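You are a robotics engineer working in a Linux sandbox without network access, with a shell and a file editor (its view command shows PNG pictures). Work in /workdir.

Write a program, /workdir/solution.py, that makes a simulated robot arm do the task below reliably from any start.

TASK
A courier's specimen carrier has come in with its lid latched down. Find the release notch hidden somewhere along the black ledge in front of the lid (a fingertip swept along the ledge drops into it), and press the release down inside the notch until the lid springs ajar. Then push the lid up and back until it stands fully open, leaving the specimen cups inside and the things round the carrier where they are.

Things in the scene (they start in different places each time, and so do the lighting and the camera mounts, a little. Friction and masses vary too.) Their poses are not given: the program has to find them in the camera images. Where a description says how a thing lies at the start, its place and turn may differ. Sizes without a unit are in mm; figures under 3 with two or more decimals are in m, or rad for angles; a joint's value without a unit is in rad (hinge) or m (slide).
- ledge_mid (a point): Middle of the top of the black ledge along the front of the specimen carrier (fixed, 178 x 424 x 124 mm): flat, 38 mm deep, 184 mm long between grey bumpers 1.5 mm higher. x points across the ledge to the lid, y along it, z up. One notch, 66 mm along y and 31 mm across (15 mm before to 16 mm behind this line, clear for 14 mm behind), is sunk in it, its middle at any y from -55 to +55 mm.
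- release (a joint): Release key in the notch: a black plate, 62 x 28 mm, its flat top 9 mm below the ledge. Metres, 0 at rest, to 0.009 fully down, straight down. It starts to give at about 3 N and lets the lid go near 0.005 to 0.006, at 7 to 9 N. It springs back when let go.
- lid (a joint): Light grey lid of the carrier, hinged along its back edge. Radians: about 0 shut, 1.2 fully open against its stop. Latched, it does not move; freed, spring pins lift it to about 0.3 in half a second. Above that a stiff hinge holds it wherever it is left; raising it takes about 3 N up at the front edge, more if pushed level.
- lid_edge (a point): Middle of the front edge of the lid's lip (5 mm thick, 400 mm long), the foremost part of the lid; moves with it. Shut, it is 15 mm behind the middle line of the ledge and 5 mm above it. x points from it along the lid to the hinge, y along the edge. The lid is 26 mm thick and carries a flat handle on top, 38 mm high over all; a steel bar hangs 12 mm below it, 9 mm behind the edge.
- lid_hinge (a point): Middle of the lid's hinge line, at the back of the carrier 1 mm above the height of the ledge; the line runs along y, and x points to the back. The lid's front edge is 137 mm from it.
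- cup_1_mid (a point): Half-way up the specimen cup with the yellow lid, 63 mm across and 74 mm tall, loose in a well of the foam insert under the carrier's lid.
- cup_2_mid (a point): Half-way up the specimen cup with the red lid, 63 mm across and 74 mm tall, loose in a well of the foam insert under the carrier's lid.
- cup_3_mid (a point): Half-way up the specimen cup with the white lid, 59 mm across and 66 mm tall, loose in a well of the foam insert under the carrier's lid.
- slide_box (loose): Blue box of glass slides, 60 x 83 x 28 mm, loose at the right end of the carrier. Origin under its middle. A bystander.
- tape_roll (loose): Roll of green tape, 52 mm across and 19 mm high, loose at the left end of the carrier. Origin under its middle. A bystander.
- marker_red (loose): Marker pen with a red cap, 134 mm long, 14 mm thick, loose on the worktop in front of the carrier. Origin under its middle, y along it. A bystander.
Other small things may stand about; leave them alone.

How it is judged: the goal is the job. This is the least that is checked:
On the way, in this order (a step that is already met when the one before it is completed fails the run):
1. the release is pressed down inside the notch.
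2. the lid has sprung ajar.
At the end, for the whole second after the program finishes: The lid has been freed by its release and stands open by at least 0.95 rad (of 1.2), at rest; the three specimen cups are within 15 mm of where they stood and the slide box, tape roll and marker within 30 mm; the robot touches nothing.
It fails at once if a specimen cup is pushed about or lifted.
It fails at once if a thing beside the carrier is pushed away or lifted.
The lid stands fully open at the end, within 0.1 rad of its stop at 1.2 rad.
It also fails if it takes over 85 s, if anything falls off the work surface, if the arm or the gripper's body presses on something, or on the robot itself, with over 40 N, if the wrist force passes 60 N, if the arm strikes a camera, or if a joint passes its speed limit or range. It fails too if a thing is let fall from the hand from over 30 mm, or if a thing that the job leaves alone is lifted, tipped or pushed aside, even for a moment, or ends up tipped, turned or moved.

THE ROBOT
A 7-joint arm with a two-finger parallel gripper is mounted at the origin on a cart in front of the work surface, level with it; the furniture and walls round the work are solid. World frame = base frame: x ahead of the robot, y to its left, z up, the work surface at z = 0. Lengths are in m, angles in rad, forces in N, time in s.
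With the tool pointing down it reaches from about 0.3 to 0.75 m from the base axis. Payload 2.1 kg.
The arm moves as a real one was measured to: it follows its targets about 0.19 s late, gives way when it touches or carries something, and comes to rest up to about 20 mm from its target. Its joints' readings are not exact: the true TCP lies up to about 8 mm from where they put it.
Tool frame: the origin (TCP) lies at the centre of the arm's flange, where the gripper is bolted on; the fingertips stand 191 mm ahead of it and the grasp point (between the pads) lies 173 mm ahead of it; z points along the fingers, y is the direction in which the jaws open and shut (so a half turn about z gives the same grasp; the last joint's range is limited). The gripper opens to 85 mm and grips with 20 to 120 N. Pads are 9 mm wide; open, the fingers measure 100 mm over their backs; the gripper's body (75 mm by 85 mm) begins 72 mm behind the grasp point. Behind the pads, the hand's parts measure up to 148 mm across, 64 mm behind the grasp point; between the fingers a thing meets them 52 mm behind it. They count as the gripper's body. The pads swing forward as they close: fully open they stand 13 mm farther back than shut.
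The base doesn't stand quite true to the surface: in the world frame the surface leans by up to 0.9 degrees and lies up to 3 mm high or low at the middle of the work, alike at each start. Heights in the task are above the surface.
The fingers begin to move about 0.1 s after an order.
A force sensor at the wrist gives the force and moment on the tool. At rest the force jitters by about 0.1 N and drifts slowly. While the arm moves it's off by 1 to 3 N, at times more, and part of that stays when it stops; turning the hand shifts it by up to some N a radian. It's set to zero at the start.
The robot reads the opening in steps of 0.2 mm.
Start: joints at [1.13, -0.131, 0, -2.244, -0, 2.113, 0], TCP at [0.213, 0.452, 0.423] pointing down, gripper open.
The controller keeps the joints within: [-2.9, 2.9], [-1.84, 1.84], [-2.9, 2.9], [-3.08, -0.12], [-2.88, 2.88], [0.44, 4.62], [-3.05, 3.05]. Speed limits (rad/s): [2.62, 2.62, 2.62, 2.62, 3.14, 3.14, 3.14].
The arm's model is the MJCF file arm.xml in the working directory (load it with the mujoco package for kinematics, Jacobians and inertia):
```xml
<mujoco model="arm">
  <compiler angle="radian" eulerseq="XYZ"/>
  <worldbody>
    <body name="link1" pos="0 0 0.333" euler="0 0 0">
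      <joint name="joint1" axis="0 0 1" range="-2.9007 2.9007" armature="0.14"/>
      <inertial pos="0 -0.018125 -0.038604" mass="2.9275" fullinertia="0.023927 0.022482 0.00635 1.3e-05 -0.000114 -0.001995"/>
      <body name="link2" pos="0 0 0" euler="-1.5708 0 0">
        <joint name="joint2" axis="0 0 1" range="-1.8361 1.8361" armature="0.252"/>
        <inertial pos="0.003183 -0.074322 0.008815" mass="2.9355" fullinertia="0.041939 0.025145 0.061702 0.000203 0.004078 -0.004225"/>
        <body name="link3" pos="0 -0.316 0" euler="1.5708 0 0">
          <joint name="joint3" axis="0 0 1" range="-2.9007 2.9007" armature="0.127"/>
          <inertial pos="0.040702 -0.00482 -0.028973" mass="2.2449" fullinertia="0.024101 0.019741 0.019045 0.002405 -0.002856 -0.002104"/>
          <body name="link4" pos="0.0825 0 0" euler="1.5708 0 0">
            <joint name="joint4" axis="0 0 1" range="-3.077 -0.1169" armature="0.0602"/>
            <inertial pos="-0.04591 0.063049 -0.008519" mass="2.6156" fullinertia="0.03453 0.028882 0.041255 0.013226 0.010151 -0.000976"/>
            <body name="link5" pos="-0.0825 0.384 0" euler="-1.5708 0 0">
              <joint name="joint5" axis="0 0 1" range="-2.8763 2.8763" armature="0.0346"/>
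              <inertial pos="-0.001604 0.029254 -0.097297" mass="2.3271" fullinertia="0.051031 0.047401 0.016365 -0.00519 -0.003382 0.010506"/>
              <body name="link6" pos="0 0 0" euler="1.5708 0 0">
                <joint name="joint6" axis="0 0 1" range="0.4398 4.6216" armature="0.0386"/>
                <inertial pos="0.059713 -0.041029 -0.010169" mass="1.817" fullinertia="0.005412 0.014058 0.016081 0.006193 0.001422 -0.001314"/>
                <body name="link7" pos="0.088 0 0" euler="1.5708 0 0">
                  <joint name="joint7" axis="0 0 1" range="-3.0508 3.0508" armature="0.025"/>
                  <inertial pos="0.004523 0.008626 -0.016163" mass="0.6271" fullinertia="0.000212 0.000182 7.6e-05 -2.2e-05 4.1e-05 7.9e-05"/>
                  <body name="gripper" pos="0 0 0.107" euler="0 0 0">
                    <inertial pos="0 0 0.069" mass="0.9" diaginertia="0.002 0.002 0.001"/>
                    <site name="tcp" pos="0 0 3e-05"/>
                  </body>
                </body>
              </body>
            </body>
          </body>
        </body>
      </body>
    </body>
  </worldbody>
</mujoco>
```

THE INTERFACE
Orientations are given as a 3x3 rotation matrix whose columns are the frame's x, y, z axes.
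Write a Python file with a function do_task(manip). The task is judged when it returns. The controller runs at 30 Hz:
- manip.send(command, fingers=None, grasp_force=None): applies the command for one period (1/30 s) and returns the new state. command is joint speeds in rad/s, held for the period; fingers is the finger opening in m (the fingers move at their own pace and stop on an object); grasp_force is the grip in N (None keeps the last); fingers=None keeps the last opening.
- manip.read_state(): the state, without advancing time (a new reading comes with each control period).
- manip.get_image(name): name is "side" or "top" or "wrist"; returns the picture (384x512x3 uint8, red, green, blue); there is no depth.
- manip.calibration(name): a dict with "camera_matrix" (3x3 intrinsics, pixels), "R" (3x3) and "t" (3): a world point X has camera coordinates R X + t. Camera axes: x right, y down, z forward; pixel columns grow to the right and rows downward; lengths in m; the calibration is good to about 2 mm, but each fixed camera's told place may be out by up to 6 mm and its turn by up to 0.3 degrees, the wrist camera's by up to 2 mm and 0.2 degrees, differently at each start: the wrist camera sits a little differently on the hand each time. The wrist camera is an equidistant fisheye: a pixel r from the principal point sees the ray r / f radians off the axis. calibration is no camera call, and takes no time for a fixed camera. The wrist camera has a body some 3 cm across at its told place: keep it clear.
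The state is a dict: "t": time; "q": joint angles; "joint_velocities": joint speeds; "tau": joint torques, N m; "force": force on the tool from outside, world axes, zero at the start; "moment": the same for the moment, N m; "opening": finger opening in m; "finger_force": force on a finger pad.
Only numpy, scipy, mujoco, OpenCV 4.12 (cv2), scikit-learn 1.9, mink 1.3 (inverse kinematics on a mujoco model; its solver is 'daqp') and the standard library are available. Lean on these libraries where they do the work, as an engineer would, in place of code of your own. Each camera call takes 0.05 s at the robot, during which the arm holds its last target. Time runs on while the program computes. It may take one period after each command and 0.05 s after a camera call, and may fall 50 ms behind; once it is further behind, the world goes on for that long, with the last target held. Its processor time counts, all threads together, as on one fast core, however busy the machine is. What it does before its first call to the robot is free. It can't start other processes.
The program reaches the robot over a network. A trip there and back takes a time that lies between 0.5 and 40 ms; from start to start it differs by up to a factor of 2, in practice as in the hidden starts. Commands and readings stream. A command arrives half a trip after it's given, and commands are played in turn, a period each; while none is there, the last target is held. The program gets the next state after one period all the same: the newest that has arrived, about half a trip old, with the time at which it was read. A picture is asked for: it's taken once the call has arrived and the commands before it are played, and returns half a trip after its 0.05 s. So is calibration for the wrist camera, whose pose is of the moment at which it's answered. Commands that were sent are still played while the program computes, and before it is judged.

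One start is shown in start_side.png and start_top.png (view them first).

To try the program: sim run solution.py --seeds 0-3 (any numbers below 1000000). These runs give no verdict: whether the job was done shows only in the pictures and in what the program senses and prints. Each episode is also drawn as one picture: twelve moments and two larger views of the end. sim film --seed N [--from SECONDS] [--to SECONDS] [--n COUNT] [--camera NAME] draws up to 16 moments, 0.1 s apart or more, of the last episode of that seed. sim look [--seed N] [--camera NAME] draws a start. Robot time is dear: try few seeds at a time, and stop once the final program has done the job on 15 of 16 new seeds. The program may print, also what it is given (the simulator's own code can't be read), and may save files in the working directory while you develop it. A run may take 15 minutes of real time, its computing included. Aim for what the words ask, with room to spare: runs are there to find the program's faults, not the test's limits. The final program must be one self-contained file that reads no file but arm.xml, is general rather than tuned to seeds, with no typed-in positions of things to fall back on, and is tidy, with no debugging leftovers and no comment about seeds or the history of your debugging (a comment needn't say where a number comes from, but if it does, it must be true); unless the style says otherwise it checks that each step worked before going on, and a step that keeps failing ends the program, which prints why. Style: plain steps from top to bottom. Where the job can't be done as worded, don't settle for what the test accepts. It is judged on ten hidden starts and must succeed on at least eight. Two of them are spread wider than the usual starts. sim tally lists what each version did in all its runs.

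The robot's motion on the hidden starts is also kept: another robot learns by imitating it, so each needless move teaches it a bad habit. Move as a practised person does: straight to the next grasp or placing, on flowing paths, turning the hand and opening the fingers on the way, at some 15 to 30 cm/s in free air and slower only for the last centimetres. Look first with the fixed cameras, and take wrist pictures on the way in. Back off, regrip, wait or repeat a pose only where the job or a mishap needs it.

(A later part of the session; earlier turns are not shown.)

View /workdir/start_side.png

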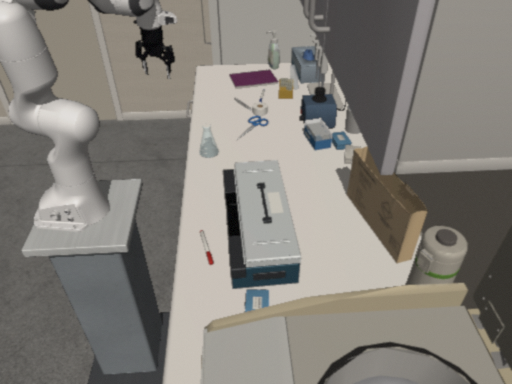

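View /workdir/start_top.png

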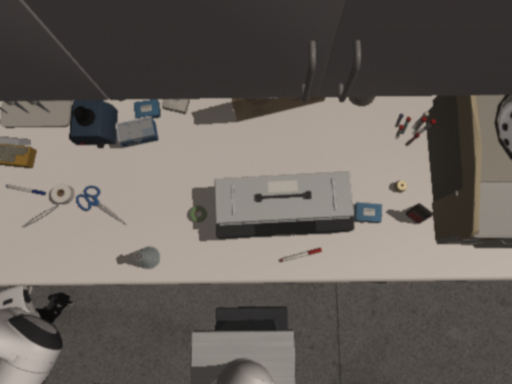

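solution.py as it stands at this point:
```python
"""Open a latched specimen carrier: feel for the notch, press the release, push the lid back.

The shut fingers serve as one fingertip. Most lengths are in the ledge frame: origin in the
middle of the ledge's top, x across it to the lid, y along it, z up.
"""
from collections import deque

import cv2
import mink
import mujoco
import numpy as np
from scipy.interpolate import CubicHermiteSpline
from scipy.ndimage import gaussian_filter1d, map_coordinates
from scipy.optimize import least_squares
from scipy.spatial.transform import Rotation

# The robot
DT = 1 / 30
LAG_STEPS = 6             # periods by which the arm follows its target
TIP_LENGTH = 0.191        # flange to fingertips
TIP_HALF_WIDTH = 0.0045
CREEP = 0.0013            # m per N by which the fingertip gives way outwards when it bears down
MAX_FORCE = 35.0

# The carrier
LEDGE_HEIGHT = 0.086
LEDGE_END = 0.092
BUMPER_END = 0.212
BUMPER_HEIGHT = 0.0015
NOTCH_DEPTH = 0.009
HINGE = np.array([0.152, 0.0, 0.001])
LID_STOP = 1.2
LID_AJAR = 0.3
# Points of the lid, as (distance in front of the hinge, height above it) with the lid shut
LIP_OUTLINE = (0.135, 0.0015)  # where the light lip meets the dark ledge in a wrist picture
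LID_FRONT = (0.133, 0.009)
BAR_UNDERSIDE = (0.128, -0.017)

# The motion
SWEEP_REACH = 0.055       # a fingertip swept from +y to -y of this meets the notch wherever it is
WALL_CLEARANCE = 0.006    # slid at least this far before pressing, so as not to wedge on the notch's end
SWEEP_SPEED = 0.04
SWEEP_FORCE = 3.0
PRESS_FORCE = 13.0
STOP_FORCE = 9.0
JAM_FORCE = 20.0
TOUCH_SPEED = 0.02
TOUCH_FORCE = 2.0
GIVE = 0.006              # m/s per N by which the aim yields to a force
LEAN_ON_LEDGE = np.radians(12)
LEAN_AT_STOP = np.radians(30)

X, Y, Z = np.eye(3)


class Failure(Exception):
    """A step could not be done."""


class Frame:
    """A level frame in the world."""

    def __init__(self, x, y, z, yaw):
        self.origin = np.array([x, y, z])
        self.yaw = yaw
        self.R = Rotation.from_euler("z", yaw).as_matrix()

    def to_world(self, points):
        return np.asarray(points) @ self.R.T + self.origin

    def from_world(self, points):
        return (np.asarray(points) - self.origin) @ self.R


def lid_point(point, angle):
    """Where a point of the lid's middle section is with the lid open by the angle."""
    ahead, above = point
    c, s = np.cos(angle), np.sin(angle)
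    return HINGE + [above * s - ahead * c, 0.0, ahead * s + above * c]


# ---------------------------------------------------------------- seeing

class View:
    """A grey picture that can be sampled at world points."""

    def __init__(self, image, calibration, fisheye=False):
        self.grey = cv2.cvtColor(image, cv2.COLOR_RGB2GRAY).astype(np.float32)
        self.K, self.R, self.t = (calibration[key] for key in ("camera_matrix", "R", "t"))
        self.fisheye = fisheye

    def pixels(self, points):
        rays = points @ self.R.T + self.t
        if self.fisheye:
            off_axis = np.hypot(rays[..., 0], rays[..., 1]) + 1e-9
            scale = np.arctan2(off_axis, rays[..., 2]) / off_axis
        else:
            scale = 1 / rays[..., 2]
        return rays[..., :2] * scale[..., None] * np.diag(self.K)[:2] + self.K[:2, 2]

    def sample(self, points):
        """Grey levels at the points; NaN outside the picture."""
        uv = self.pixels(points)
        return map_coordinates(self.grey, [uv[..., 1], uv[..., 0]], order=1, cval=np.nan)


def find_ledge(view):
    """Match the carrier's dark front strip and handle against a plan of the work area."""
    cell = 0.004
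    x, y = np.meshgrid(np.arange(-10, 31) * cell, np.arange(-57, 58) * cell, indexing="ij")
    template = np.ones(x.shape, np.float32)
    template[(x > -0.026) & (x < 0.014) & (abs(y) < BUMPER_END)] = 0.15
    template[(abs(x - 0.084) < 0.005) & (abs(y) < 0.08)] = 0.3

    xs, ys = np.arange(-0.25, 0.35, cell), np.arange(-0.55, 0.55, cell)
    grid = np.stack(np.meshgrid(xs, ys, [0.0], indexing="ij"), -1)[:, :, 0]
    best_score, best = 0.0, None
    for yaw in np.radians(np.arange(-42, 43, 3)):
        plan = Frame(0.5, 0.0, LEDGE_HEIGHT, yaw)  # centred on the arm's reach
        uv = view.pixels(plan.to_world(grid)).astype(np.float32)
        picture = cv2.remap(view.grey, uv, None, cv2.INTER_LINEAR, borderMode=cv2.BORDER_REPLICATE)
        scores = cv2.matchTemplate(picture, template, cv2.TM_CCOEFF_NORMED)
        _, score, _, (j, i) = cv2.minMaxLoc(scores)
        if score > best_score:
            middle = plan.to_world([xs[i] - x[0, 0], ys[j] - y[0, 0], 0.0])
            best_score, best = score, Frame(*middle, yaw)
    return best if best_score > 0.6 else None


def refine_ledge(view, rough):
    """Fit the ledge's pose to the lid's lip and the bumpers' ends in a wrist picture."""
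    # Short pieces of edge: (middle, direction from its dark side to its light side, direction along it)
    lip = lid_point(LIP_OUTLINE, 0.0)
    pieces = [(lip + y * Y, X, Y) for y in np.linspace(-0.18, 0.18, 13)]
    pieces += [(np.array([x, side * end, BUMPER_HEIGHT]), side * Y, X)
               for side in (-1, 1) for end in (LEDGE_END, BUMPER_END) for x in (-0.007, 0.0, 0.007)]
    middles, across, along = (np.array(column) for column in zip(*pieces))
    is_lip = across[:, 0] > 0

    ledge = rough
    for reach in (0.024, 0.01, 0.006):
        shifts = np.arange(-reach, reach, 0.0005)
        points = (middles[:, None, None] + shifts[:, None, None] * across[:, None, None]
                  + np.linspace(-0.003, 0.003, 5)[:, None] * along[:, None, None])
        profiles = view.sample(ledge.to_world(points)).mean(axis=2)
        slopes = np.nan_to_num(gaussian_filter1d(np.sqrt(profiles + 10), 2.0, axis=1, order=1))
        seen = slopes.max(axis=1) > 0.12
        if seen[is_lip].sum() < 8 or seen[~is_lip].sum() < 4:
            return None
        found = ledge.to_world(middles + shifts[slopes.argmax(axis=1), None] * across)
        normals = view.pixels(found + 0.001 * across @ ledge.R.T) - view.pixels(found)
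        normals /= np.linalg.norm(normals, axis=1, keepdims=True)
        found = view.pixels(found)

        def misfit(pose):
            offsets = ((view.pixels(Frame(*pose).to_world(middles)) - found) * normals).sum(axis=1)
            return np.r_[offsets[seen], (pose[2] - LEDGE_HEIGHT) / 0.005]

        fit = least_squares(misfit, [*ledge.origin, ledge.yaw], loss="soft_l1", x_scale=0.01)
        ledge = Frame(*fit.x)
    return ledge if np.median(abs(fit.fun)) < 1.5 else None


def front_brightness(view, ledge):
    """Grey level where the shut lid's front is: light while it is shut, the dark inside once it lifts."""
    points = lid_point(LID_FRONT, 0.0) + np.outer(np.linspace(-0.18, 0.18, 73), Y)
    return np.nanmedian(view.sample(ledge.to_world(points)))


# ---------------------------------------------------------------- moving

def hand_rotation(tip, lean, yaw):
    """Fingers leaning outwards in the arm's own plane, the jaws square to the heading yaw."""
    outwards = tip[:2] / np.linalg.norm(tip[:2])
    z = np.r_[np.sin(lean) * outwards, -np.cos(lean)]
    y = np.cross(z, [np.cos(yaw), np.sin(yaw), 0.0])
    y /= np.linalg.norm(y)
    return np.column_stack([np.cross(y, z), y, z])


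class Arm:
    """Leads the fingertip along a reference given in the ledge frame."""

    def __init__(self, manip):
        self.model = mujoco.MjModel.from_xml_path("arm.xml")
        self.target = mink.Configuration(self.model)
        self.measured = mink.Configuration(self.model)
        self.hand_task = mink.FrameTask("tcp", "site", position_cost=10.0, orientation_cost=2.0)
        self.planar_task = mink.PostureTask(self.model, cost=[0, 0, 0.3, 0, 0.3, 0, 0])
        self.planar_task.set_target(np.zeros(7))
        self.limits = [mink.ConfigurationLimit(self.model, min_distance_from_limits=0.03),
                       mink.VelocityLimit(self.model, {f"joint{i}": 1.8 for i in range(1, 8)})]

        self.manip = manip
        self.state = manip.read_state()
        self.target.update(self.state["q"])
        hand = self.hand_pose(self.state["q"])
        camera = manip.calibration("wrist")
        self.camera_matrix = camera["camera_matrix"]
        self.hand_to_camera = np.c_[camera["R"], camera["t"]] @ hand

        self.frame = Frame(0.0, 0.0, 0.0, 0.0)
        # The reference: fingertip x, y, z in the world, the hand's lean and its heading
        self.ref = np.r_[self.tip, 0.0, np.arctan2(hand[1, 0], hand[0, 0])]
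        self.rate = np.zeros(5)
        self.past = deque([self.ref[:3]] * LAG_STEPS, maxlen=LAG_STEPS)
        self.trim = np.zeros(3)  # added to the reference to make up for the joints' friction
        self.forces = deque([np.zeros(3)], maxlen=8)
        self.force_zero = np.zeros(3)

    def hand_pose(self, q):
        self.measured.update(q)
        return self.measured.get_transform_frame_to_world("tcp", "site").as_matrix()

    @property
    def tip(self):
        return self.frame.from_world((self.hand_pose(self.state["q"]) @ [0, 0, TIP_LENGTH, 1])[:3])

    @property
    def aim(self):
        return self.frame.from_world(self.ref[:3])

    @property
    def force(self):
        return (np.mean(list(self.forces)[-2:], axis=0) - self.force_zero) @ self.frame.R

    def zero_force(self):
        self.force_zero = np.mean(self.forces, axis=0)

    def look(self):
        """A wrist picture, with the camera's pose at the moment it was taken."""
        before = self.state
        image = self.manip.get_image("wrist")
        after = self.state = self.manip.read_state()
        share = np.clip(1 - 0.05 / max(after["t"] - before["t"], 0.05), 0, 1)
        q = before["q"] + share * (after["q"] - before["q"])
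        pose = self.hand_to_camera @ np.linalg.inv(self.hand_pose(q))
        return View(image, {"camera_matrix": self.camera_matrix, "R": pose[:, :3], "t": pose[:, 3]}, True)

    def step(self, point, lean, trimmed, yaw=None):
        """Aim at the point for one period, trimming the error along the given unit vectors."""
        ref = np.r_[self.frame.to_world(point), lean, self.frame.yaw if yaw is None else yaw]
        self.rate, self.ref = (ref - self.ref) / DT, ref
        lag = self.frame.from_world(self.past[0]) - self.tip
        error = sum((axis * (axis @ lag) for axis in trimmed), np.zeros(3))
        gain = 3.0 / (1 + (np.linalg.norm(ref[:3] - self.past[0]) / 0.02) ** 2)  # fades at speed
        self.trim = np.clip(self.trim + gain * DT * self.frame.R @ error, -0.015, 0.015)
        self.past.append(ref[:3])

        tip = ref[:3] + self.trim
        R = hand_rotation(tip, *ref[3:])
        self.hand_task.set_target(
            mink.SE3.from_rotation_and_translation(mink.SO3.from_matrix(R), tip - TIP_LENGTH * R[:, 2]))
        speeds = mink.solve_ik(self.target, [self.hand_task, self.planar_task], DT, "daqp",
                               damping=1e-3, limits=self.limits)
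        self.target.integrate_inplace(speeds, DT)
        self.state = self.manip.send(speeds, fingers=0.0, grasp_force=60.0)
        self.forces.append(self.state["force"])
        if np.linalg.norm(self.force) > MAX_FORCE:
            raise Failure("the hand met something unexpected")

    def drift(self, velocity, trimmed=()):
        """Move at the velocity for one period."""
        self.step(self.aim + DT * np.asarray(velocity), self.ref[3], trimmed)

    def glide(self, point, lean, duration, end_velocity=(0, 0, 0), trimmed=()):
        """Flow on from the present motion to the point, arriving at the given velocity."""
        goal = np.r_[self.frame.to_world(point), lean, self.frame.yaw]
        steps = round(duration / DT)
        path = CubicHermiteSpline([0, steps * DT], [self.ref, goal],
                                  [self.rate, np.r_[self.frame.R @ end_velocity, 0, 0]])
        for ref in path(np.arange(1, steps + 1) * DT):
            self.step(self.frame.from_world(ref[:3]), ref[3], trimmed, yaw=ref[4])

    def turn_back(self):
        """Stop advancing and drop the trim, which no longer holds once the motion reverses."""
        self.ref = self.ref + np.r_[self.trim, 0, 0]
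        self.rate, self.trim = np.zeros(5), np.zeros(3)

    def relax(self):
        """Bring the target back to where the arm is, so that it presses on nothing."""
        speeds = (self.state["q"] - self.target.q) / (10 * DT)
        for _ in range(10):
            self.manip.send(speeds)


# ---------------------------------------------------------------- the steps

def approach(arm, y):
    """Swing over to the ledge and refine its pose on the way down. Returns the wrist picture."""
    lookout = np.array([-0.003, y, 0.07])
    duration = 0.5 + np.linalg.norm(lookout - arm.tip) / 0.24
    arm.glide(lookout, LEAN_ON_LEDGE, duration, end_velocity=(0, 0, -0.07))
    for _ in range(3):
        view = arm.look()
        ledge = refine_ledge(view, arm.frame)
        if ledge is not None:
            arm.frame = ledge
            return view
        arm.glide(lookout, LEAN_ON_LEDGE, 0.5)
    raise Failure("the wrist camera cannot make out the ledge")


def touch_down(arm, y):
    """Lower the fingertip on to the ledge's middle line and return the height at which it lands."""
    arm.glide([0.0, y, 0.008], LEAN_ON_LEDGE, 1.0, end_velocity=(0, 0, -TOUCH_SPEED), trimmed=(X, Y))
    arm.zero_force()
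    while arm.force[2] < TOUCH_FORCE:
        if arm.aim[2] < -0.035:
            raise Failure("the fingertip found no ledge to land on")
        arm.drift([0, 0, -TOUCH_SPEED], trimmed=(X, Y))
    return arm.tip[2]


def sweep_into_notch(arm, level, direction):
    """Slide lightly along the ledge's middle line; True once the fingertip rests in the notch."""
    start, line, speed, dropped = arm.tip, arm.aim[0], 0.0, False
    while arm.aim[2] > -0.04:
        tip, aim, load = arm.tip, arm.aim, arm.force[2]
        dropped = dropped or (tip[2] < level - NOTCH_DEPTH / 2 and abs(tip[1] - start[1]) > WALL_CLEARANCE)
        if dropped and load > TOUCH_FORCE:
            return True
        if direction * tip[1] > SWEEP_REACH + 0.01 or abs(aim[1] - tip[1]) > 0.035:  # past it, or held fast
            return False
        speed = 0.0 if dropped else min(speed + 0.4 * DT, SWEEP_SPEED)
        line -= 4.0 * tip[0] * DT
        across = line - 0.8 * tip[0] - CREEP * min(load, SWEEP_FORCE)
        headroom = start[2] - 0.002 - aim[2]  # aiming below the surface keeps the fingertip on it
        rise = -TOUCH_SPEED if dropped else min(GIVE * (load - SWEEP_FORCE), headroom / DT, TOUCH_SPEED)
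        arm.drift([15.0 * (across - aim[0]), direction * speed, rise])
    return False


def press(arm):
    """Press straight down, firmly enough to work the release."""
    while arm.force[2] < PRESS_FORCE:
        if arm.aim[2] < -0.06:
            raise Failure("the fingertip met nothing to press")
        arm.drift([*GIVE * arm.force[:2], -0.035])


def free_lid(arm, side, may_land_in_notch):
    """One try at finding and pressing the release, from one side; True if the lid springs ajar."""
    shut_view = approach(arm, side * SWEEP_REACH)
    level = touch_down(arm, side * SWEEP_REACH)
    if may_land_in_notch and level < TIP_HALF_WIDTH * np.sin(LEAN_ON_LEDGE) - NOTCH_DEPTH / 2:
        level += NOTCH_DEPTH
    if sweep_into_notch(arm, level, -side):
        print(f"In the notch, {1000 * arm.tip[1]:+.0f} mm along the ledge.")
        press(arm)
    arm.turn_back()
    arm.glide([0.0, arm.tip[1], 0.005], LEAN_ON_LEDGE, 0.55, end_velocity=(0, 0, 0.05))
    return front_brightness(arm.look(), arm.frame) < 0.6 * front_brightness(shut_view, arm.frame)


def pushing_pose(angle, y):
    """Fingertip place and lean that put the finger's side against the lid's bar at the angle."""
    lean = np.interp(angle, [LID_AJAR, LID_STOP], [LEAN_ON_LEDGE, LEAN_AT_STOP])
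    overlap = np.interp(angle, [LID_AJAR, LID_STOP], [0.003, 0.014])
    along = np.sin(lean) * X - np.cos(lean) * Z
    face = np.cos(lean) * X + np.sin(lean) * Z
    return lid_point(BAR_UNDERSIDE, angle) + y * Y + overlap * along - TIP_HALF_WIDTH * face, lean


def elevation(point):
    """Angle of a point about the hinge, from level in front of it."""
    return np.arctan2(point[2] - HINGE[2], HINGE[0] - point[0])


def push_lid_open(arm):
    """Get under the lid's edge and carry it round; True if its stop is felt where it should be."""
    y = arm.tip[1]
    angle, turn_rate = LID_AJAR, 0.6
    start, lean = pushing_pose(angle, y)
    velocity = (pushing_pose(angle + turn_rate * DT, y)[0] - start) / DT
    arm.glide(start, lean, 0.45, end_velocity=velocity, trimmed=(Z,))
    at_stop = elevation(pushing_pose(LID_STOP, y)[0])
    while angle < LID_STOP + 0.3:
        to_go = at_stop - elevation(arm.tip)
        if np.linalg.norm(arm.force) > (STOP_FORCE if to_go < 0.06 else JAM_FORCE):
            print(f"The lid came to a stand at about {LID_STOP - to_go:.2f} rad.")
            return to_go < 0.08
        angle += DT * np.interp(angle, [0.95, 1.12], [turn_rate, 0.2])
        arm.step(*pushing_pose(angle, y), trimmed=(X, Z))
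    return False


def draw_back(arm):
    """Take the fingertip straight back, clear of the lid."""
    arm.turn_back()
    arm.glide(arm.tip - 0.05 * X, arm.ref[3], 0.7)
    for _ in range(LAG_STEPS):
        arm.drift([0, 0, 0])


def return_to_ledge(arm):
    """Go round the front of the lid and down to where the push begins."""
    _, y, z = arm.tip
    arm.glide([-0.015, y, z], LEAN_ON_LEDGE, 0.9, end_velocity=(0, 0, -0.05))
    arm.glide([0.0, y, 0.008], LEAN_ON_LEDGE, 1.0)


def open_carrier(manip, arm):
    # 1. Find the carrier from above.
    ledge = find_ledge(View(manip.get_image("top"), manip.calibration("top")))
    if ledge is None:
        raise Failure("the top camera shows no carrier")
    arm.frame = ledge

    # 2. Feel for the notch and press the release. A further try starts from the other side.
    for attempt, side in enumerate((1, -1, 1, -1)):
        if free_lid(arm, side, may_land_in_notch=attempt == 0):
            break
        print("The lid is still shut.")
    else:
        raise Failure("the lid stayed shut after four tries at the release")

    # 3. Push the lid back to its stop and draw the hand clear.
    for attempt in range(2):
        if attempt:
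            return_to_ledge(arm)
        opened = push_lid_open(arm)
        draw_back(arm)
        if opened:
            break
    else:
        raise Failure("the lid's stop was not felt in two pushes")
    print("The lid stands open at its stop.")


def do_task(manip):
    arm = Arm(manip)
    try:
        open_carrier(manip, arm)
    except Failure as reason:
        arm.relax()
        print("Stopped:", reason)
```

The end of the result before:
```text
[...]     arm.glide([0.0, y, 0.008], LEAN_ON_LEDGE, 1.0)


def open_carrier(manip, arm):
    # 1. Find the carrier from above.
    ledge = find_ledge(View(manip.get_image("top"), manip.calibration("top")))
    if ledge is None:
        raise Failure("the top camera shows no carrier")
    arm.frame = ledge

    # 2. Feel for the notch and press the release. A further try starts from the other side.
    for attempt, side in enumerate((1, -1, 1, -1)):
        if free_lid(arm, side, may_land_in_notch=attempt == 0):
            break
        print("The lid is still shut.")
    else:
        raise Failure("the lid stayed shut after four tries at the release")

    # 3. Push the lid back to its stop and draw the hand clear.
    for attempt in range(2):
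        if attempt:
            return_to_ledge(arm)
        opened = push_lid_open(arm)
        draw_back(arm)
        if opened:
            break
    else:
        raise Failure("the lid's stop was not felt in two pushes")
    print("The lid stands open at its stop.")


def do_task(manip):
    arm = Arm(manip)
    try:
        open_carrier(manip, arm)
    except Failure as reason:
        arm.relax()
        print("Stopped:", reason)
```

```bash
cd /workdir; python - <<'E'
s=open('solution.py').read()
def rep(a,b):
    global s
    assert s.count(a)==1,a
    s=s.replace(a,b)
rep("        level += NOTCH_DEPTH\n","        level += NOTCH_DEPTH  # it landed on the key, below the ledge\n")
rep("        line -= 4.0 * tip[0] * DT\n","        # Across the ledge, proportional and integral feedback holds the line; downwards, the force is held.\n        line -= 4.0 * tip[0] * DT\n")
rep("BAR_UNDERSIDE = (0.128, -0.017)\n","BAR_UNDERSIDE = (0.128, -0.017)  # where the finger bears on the steel bar\n")
rep('''    """Press straight down, firmly enough to work the release."""''','''    """Press down firmly enough to work the release, yielding to any force from the side."""''')
open('solution.py','w').write(s)
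E
sim run solution.py --seeds 100-107
```

```text
seed 100: ran (12.37 s, 0.11 s of it while the program computed)
  peaks (forces smoothed over 0.04 s; joint_speed as a share of its limit): {'wrist_N': 20.0, 'joint_speed': 0.25}
  printed:
    In the notch, +16 mm along the ledge.
    The lid came to a stand at about 1.19 rad.
    The lid stands open at its stop.
seed 101: ran (11.96 s, 0.08 s of it while the program computed)
  peaks (forces smoothed over 0.04 s; joint_speed as a share of its limit): {'wrist_N': 20.58, 'joint_speed': 0.28}
  printed:
    In the notch, +46 mm along the ledge.
    The lid came to a stand at about 1.20 rad.
    The lid stands open at its stop.
seed 102: ran (12.38 s, 0.12 s of it while the program computed)
  peaks (forces smoothed over 0.04 s; joint_speed as a share of its limit): {'wrist_N': 21.28, 'joint_speed': 0.29}
  printed:
    In the notch, -6 mm along the ledge.
    The lid came to a stand at about 1.21 rad.
    The lid stands open at its stop.
seed 103: ran (14.47 s, 0.09 s of it while the program computed)
  peaks (forces smoothed over 0.04 s; joint_speed as a share of its limit): {'wrist_N': 17.91, 'joint_speed': 0.29}
  printed:
    In the notch, -42 mm along the ledge.
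    The lid came to a stand at about 1.18 rad.
    The lid stands open at its stop.
seed 104: ran (11.91 s, 0.07 s of it while the program computed)
  peaks (forces smoothed over 0.04 s; joint_speed as a share of its limit): {'wrist_N': 18.16, 'joint_speed': 0.25}
  printed:
    In the notch, +49 mm along the ledge.
    The lid came to a stand at about 1.20 rad.
    The lid stands open at its stop.
seed 105: ran (13.26 s, 0.12 s of it while the program computed)
  peaks (forces smoothed over 0.04 s; joint_speed as a share of its limit): {'wrist_N': 19.46, 'joint_speed': 0.25}
  printed:
    In the notch, -36 mm along the ledge.
    The lid came to a stand at about 1.21 rad.
    The lid stands open at its stop.
seed 106: ran (13.42 s, 0.14 s of it while the program computed)
  peaks (forces smoothed over 0.04 s; joint_speed as a share of its limit): {'wrist_N': 20.57, 'joint_speed': 0.27}
  printed:
    In the notch, -41 mm along the ledge.
    The lid came to a stand at about 1.20 rad.
    The lid stands open at its stop.
seed 107: ran (13.6 s, 0.17 s of it while the program computed)
  peaks (forces smoothed over 0.04 s; joint_speed as a share of its limit): {'wrist_N': 19.97, 'joint_speed': 0.28}
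  printed:
    In the notch, -42 mm along the ledge.
    The lid came to a stand at about 1.20 rad.
    The lid stands open at its stop.
seed 100 drawn, picture: /workdir/pics/film_35_100.png
seed 101 drawn, picture: /workdir/pics/film_35_101.png
seed 102 drawn, picture: /workdir/pics/film_35_102.png
seed 103 drawn, picture: /workdir/pics/film_35_103.png
seed 104 drawn, picture: /workdir/pics/film_35_104.png
seed 105 drawn, picture: /workdir/pics/film_35_105.png
seed 106 drawn, picture: /workdir/pics/film_35_106.png
seed 107 drawn, picture: /workdir/pics/film_35_107.png
8 run
```

```bash
cd /workdir; cat > sheet.py <<'E'
import cv2,numpy as np,sys,glob
out=[]
for s in range(int(sys.argv[1]),int(sys.argv[2])+1):
    im=cv2.imread(sorted(glob.glob(f'pics/film_*_{s}.png'))[-1])
    a=cv2.resize(im[0:225,40:265],(330,330)); b=cv2.resize(im[450:675,940:1165],(330,330)); c=cv2.resize(im[745:1045,750:1100],(385,330))
    r=np.hstack([a,b,c]); cv2.putText(r,str(s),(5,320),0,.8,(0,255,255),2); out.append(r)
cv2.imwrite('pics/sheet.png',np.vstack([np.hstack(out[i:i+2]) for i in range(0,len(out),2)]))
E
python sheet.py 100 107
```

View /workdir/pics/sheet.png

View /workdir/pics/film_35_103.png

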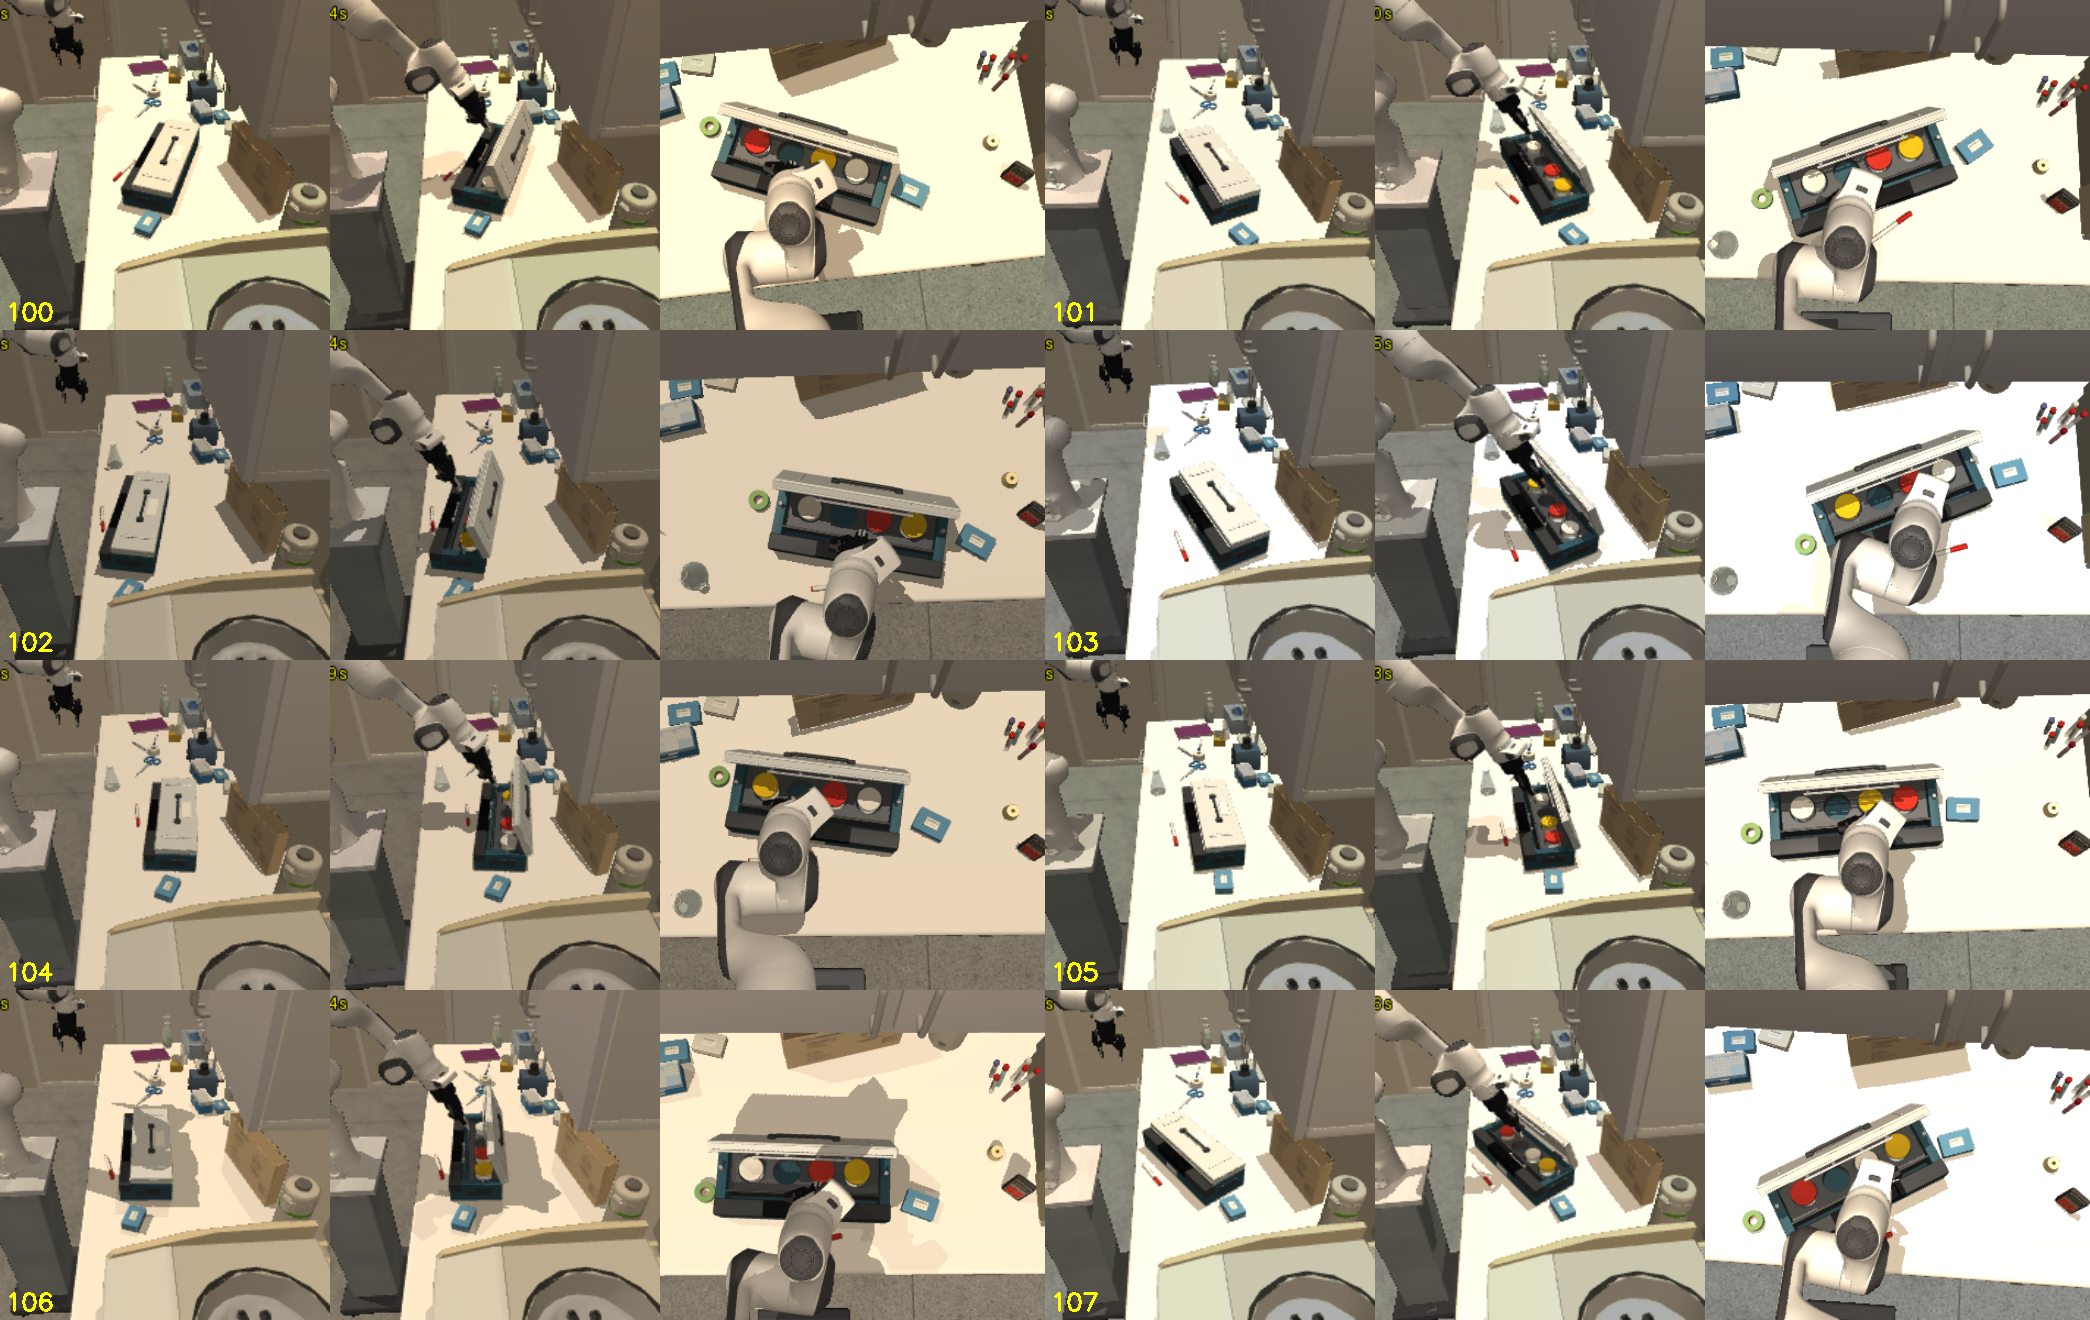

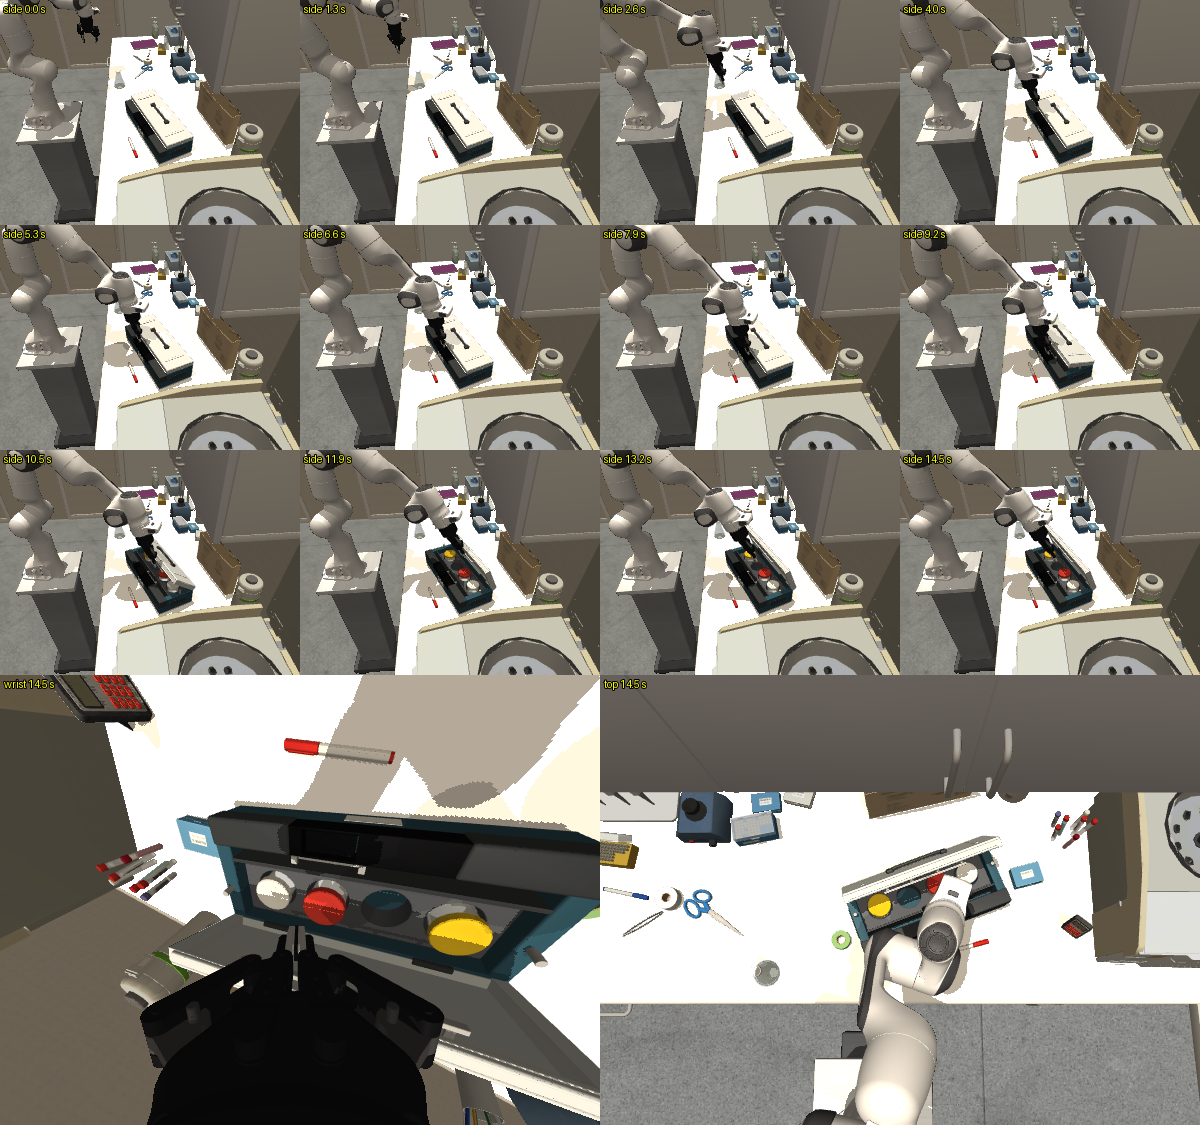

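```bash
cd /workdir; sim run solution.py --seeds 108-115 | grep -v drawn; python sheet.py 108 115; sim tally
```

View /workdir/pics/sheet.png

```text
seed 108: ran (13.51 s, 0.13 s of it while the program computed)
  peaks (forces smoothed over 0.04 s; joint_speed as a share of its limit): {'wrist_N': 20.88, 'joint_speed': 0.29}
  printed:
    In the notch, -44 mm along the ledge.
    The lid came to a stand at about 1.19 rad.
    The lid stands open at its stop.
seed 109: ran (13.5 s, 0.22 s of it while the program computed)
  peaks (forces smoothed over 0.04 s; joint_speed as a share of its limit): {'wrist_N': 19.95, 'joint_speed': 0.28}
  printed:
    In the notch, -30 mm along the ledge.
    The lid came to a stand at about 1.21 rad.
    The lid stands open at its stop.
seed 110: ran (11.98 s, 0.1 s of it while the program computed)
  peaks (forces smoothed over 0.04 s; joint_speed as a share of its limit): {'wrist_N': 20.82, 'joint_speed': 0.27}
  printed:
    In the notch, +48 mm along the ledge.
    The lid came to a stand at about 1.20 rad.
    The lid stands open at its stop.
seed 111: ran (13.81 s, 0.14 s of it while the program computed)
  peaks (forces smoothed over 0.04 s; joint_speed as a share of its limit): {'wrist_N': 21.6, 'joint_speed': 0.3}
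  printed:
    In the notch, -45 mm along the ledge.
    The lid came to a stand at about 1.19 rad.
    The lid stands open at its stop.
seed 112: ran (13.14 s, 0.12 s of it while the program computed)
  peaks (forces smoothed over 0.04 s; joint_speed as a share of its limit): {'wrist_N': 18.91, 'joint_speed': 0.24}
  printed:
    In the notch, +4 mm along the ledge.
    The lid came to a stand at about 1.20 rad.
    The lid stands open at its stop.
seed 113: ran (12.58 s, 0.14 s of it while the program computed)
  peaks (forces smoothed over 0.04 s; joint_speed as a share of its limit): {'wrist_N': 18.01, 'joint_speed': 0.32}
  printed:
    In the notch, +47 mm along the ledge.
    The lid came to a stand at about 1.22 rad.
    The lid stands open at its stop.
seed 114: ran (12.06 s, 0.12 s of it while the program computed)
  peaks (forces smoothed over 0.04 s; joint_speed as a share of its limit): {'wrist_N': 18.57, 'joint_speed': 0.24}
  printed:
    In the notch, +22 mm along the ledge.
    The lid came to a stand at about 1.20 rad.
    The lid stands open at its stop.
seed 115: ran (13.61 s, 0.18 s of it while the program computed)
  peaks (forces smoothed over 0.04 s; joint_speed as a share of its limit): {'wrist_N': 20.32, 'joint_speed': 0.29}
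  printed:
    In the notch, -39 mm along the ledge.
    The lid came to a stand at about 1.21 rad.
    The lid stands open at its stop.
8 run
version 1, probe0.py: 8 runs, on seeds 0-7; peak wrist force 0 N, highest fall 0 mm, largest shift of a thing to be left alone 0 mm
version 2, probe1.py: 2 runs, on seeds 0,6; peak wrist force 10 N, highest fall 0 mm, largest shift of a thing to be left alone 0 mm
version 3, dev.py: 2 runs, on seeds 0,6; peak wrist force 22 N, highest fall 0 mm, largest shift of a thing to be left alone 0 mm
version 4, dev.py: 3 runs, on seeds 5-7; peak wrist force 24 N, highest fall 0 mm, largest shift of a thing to be left alone 0 mm
version 5, dev.py: 3 runs, on seeds 1-2,4; peak wrist force 20 N, highest fall 0 mm, largest shift of a thing to be left alone 0 mm
version 6, dev.py: 4 runs, on seeds 1,3-4,8; peak wrist force 21 N, highest fall 0 mm, largest shift of a thing to be left alone 0 mm
version 7, dev.py: 4 runs, on seeds 1,4,7-8; peak wrist force 22 N, highest fall 0 mm, largest shift of a thing to be left alone 0 mm
version 8, dev.py: 1 runs, on seeds 9; peak wrist force 21 N, highest fall 0 mm, largest shift of a thing to be left alone 0 mm
version 9, solution.py as it stands: 16 runs, on seeds 100-115; peak wrist force 22 N, highest fall 0 mm, largest shift of a thing to be left alone 0 mm
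```

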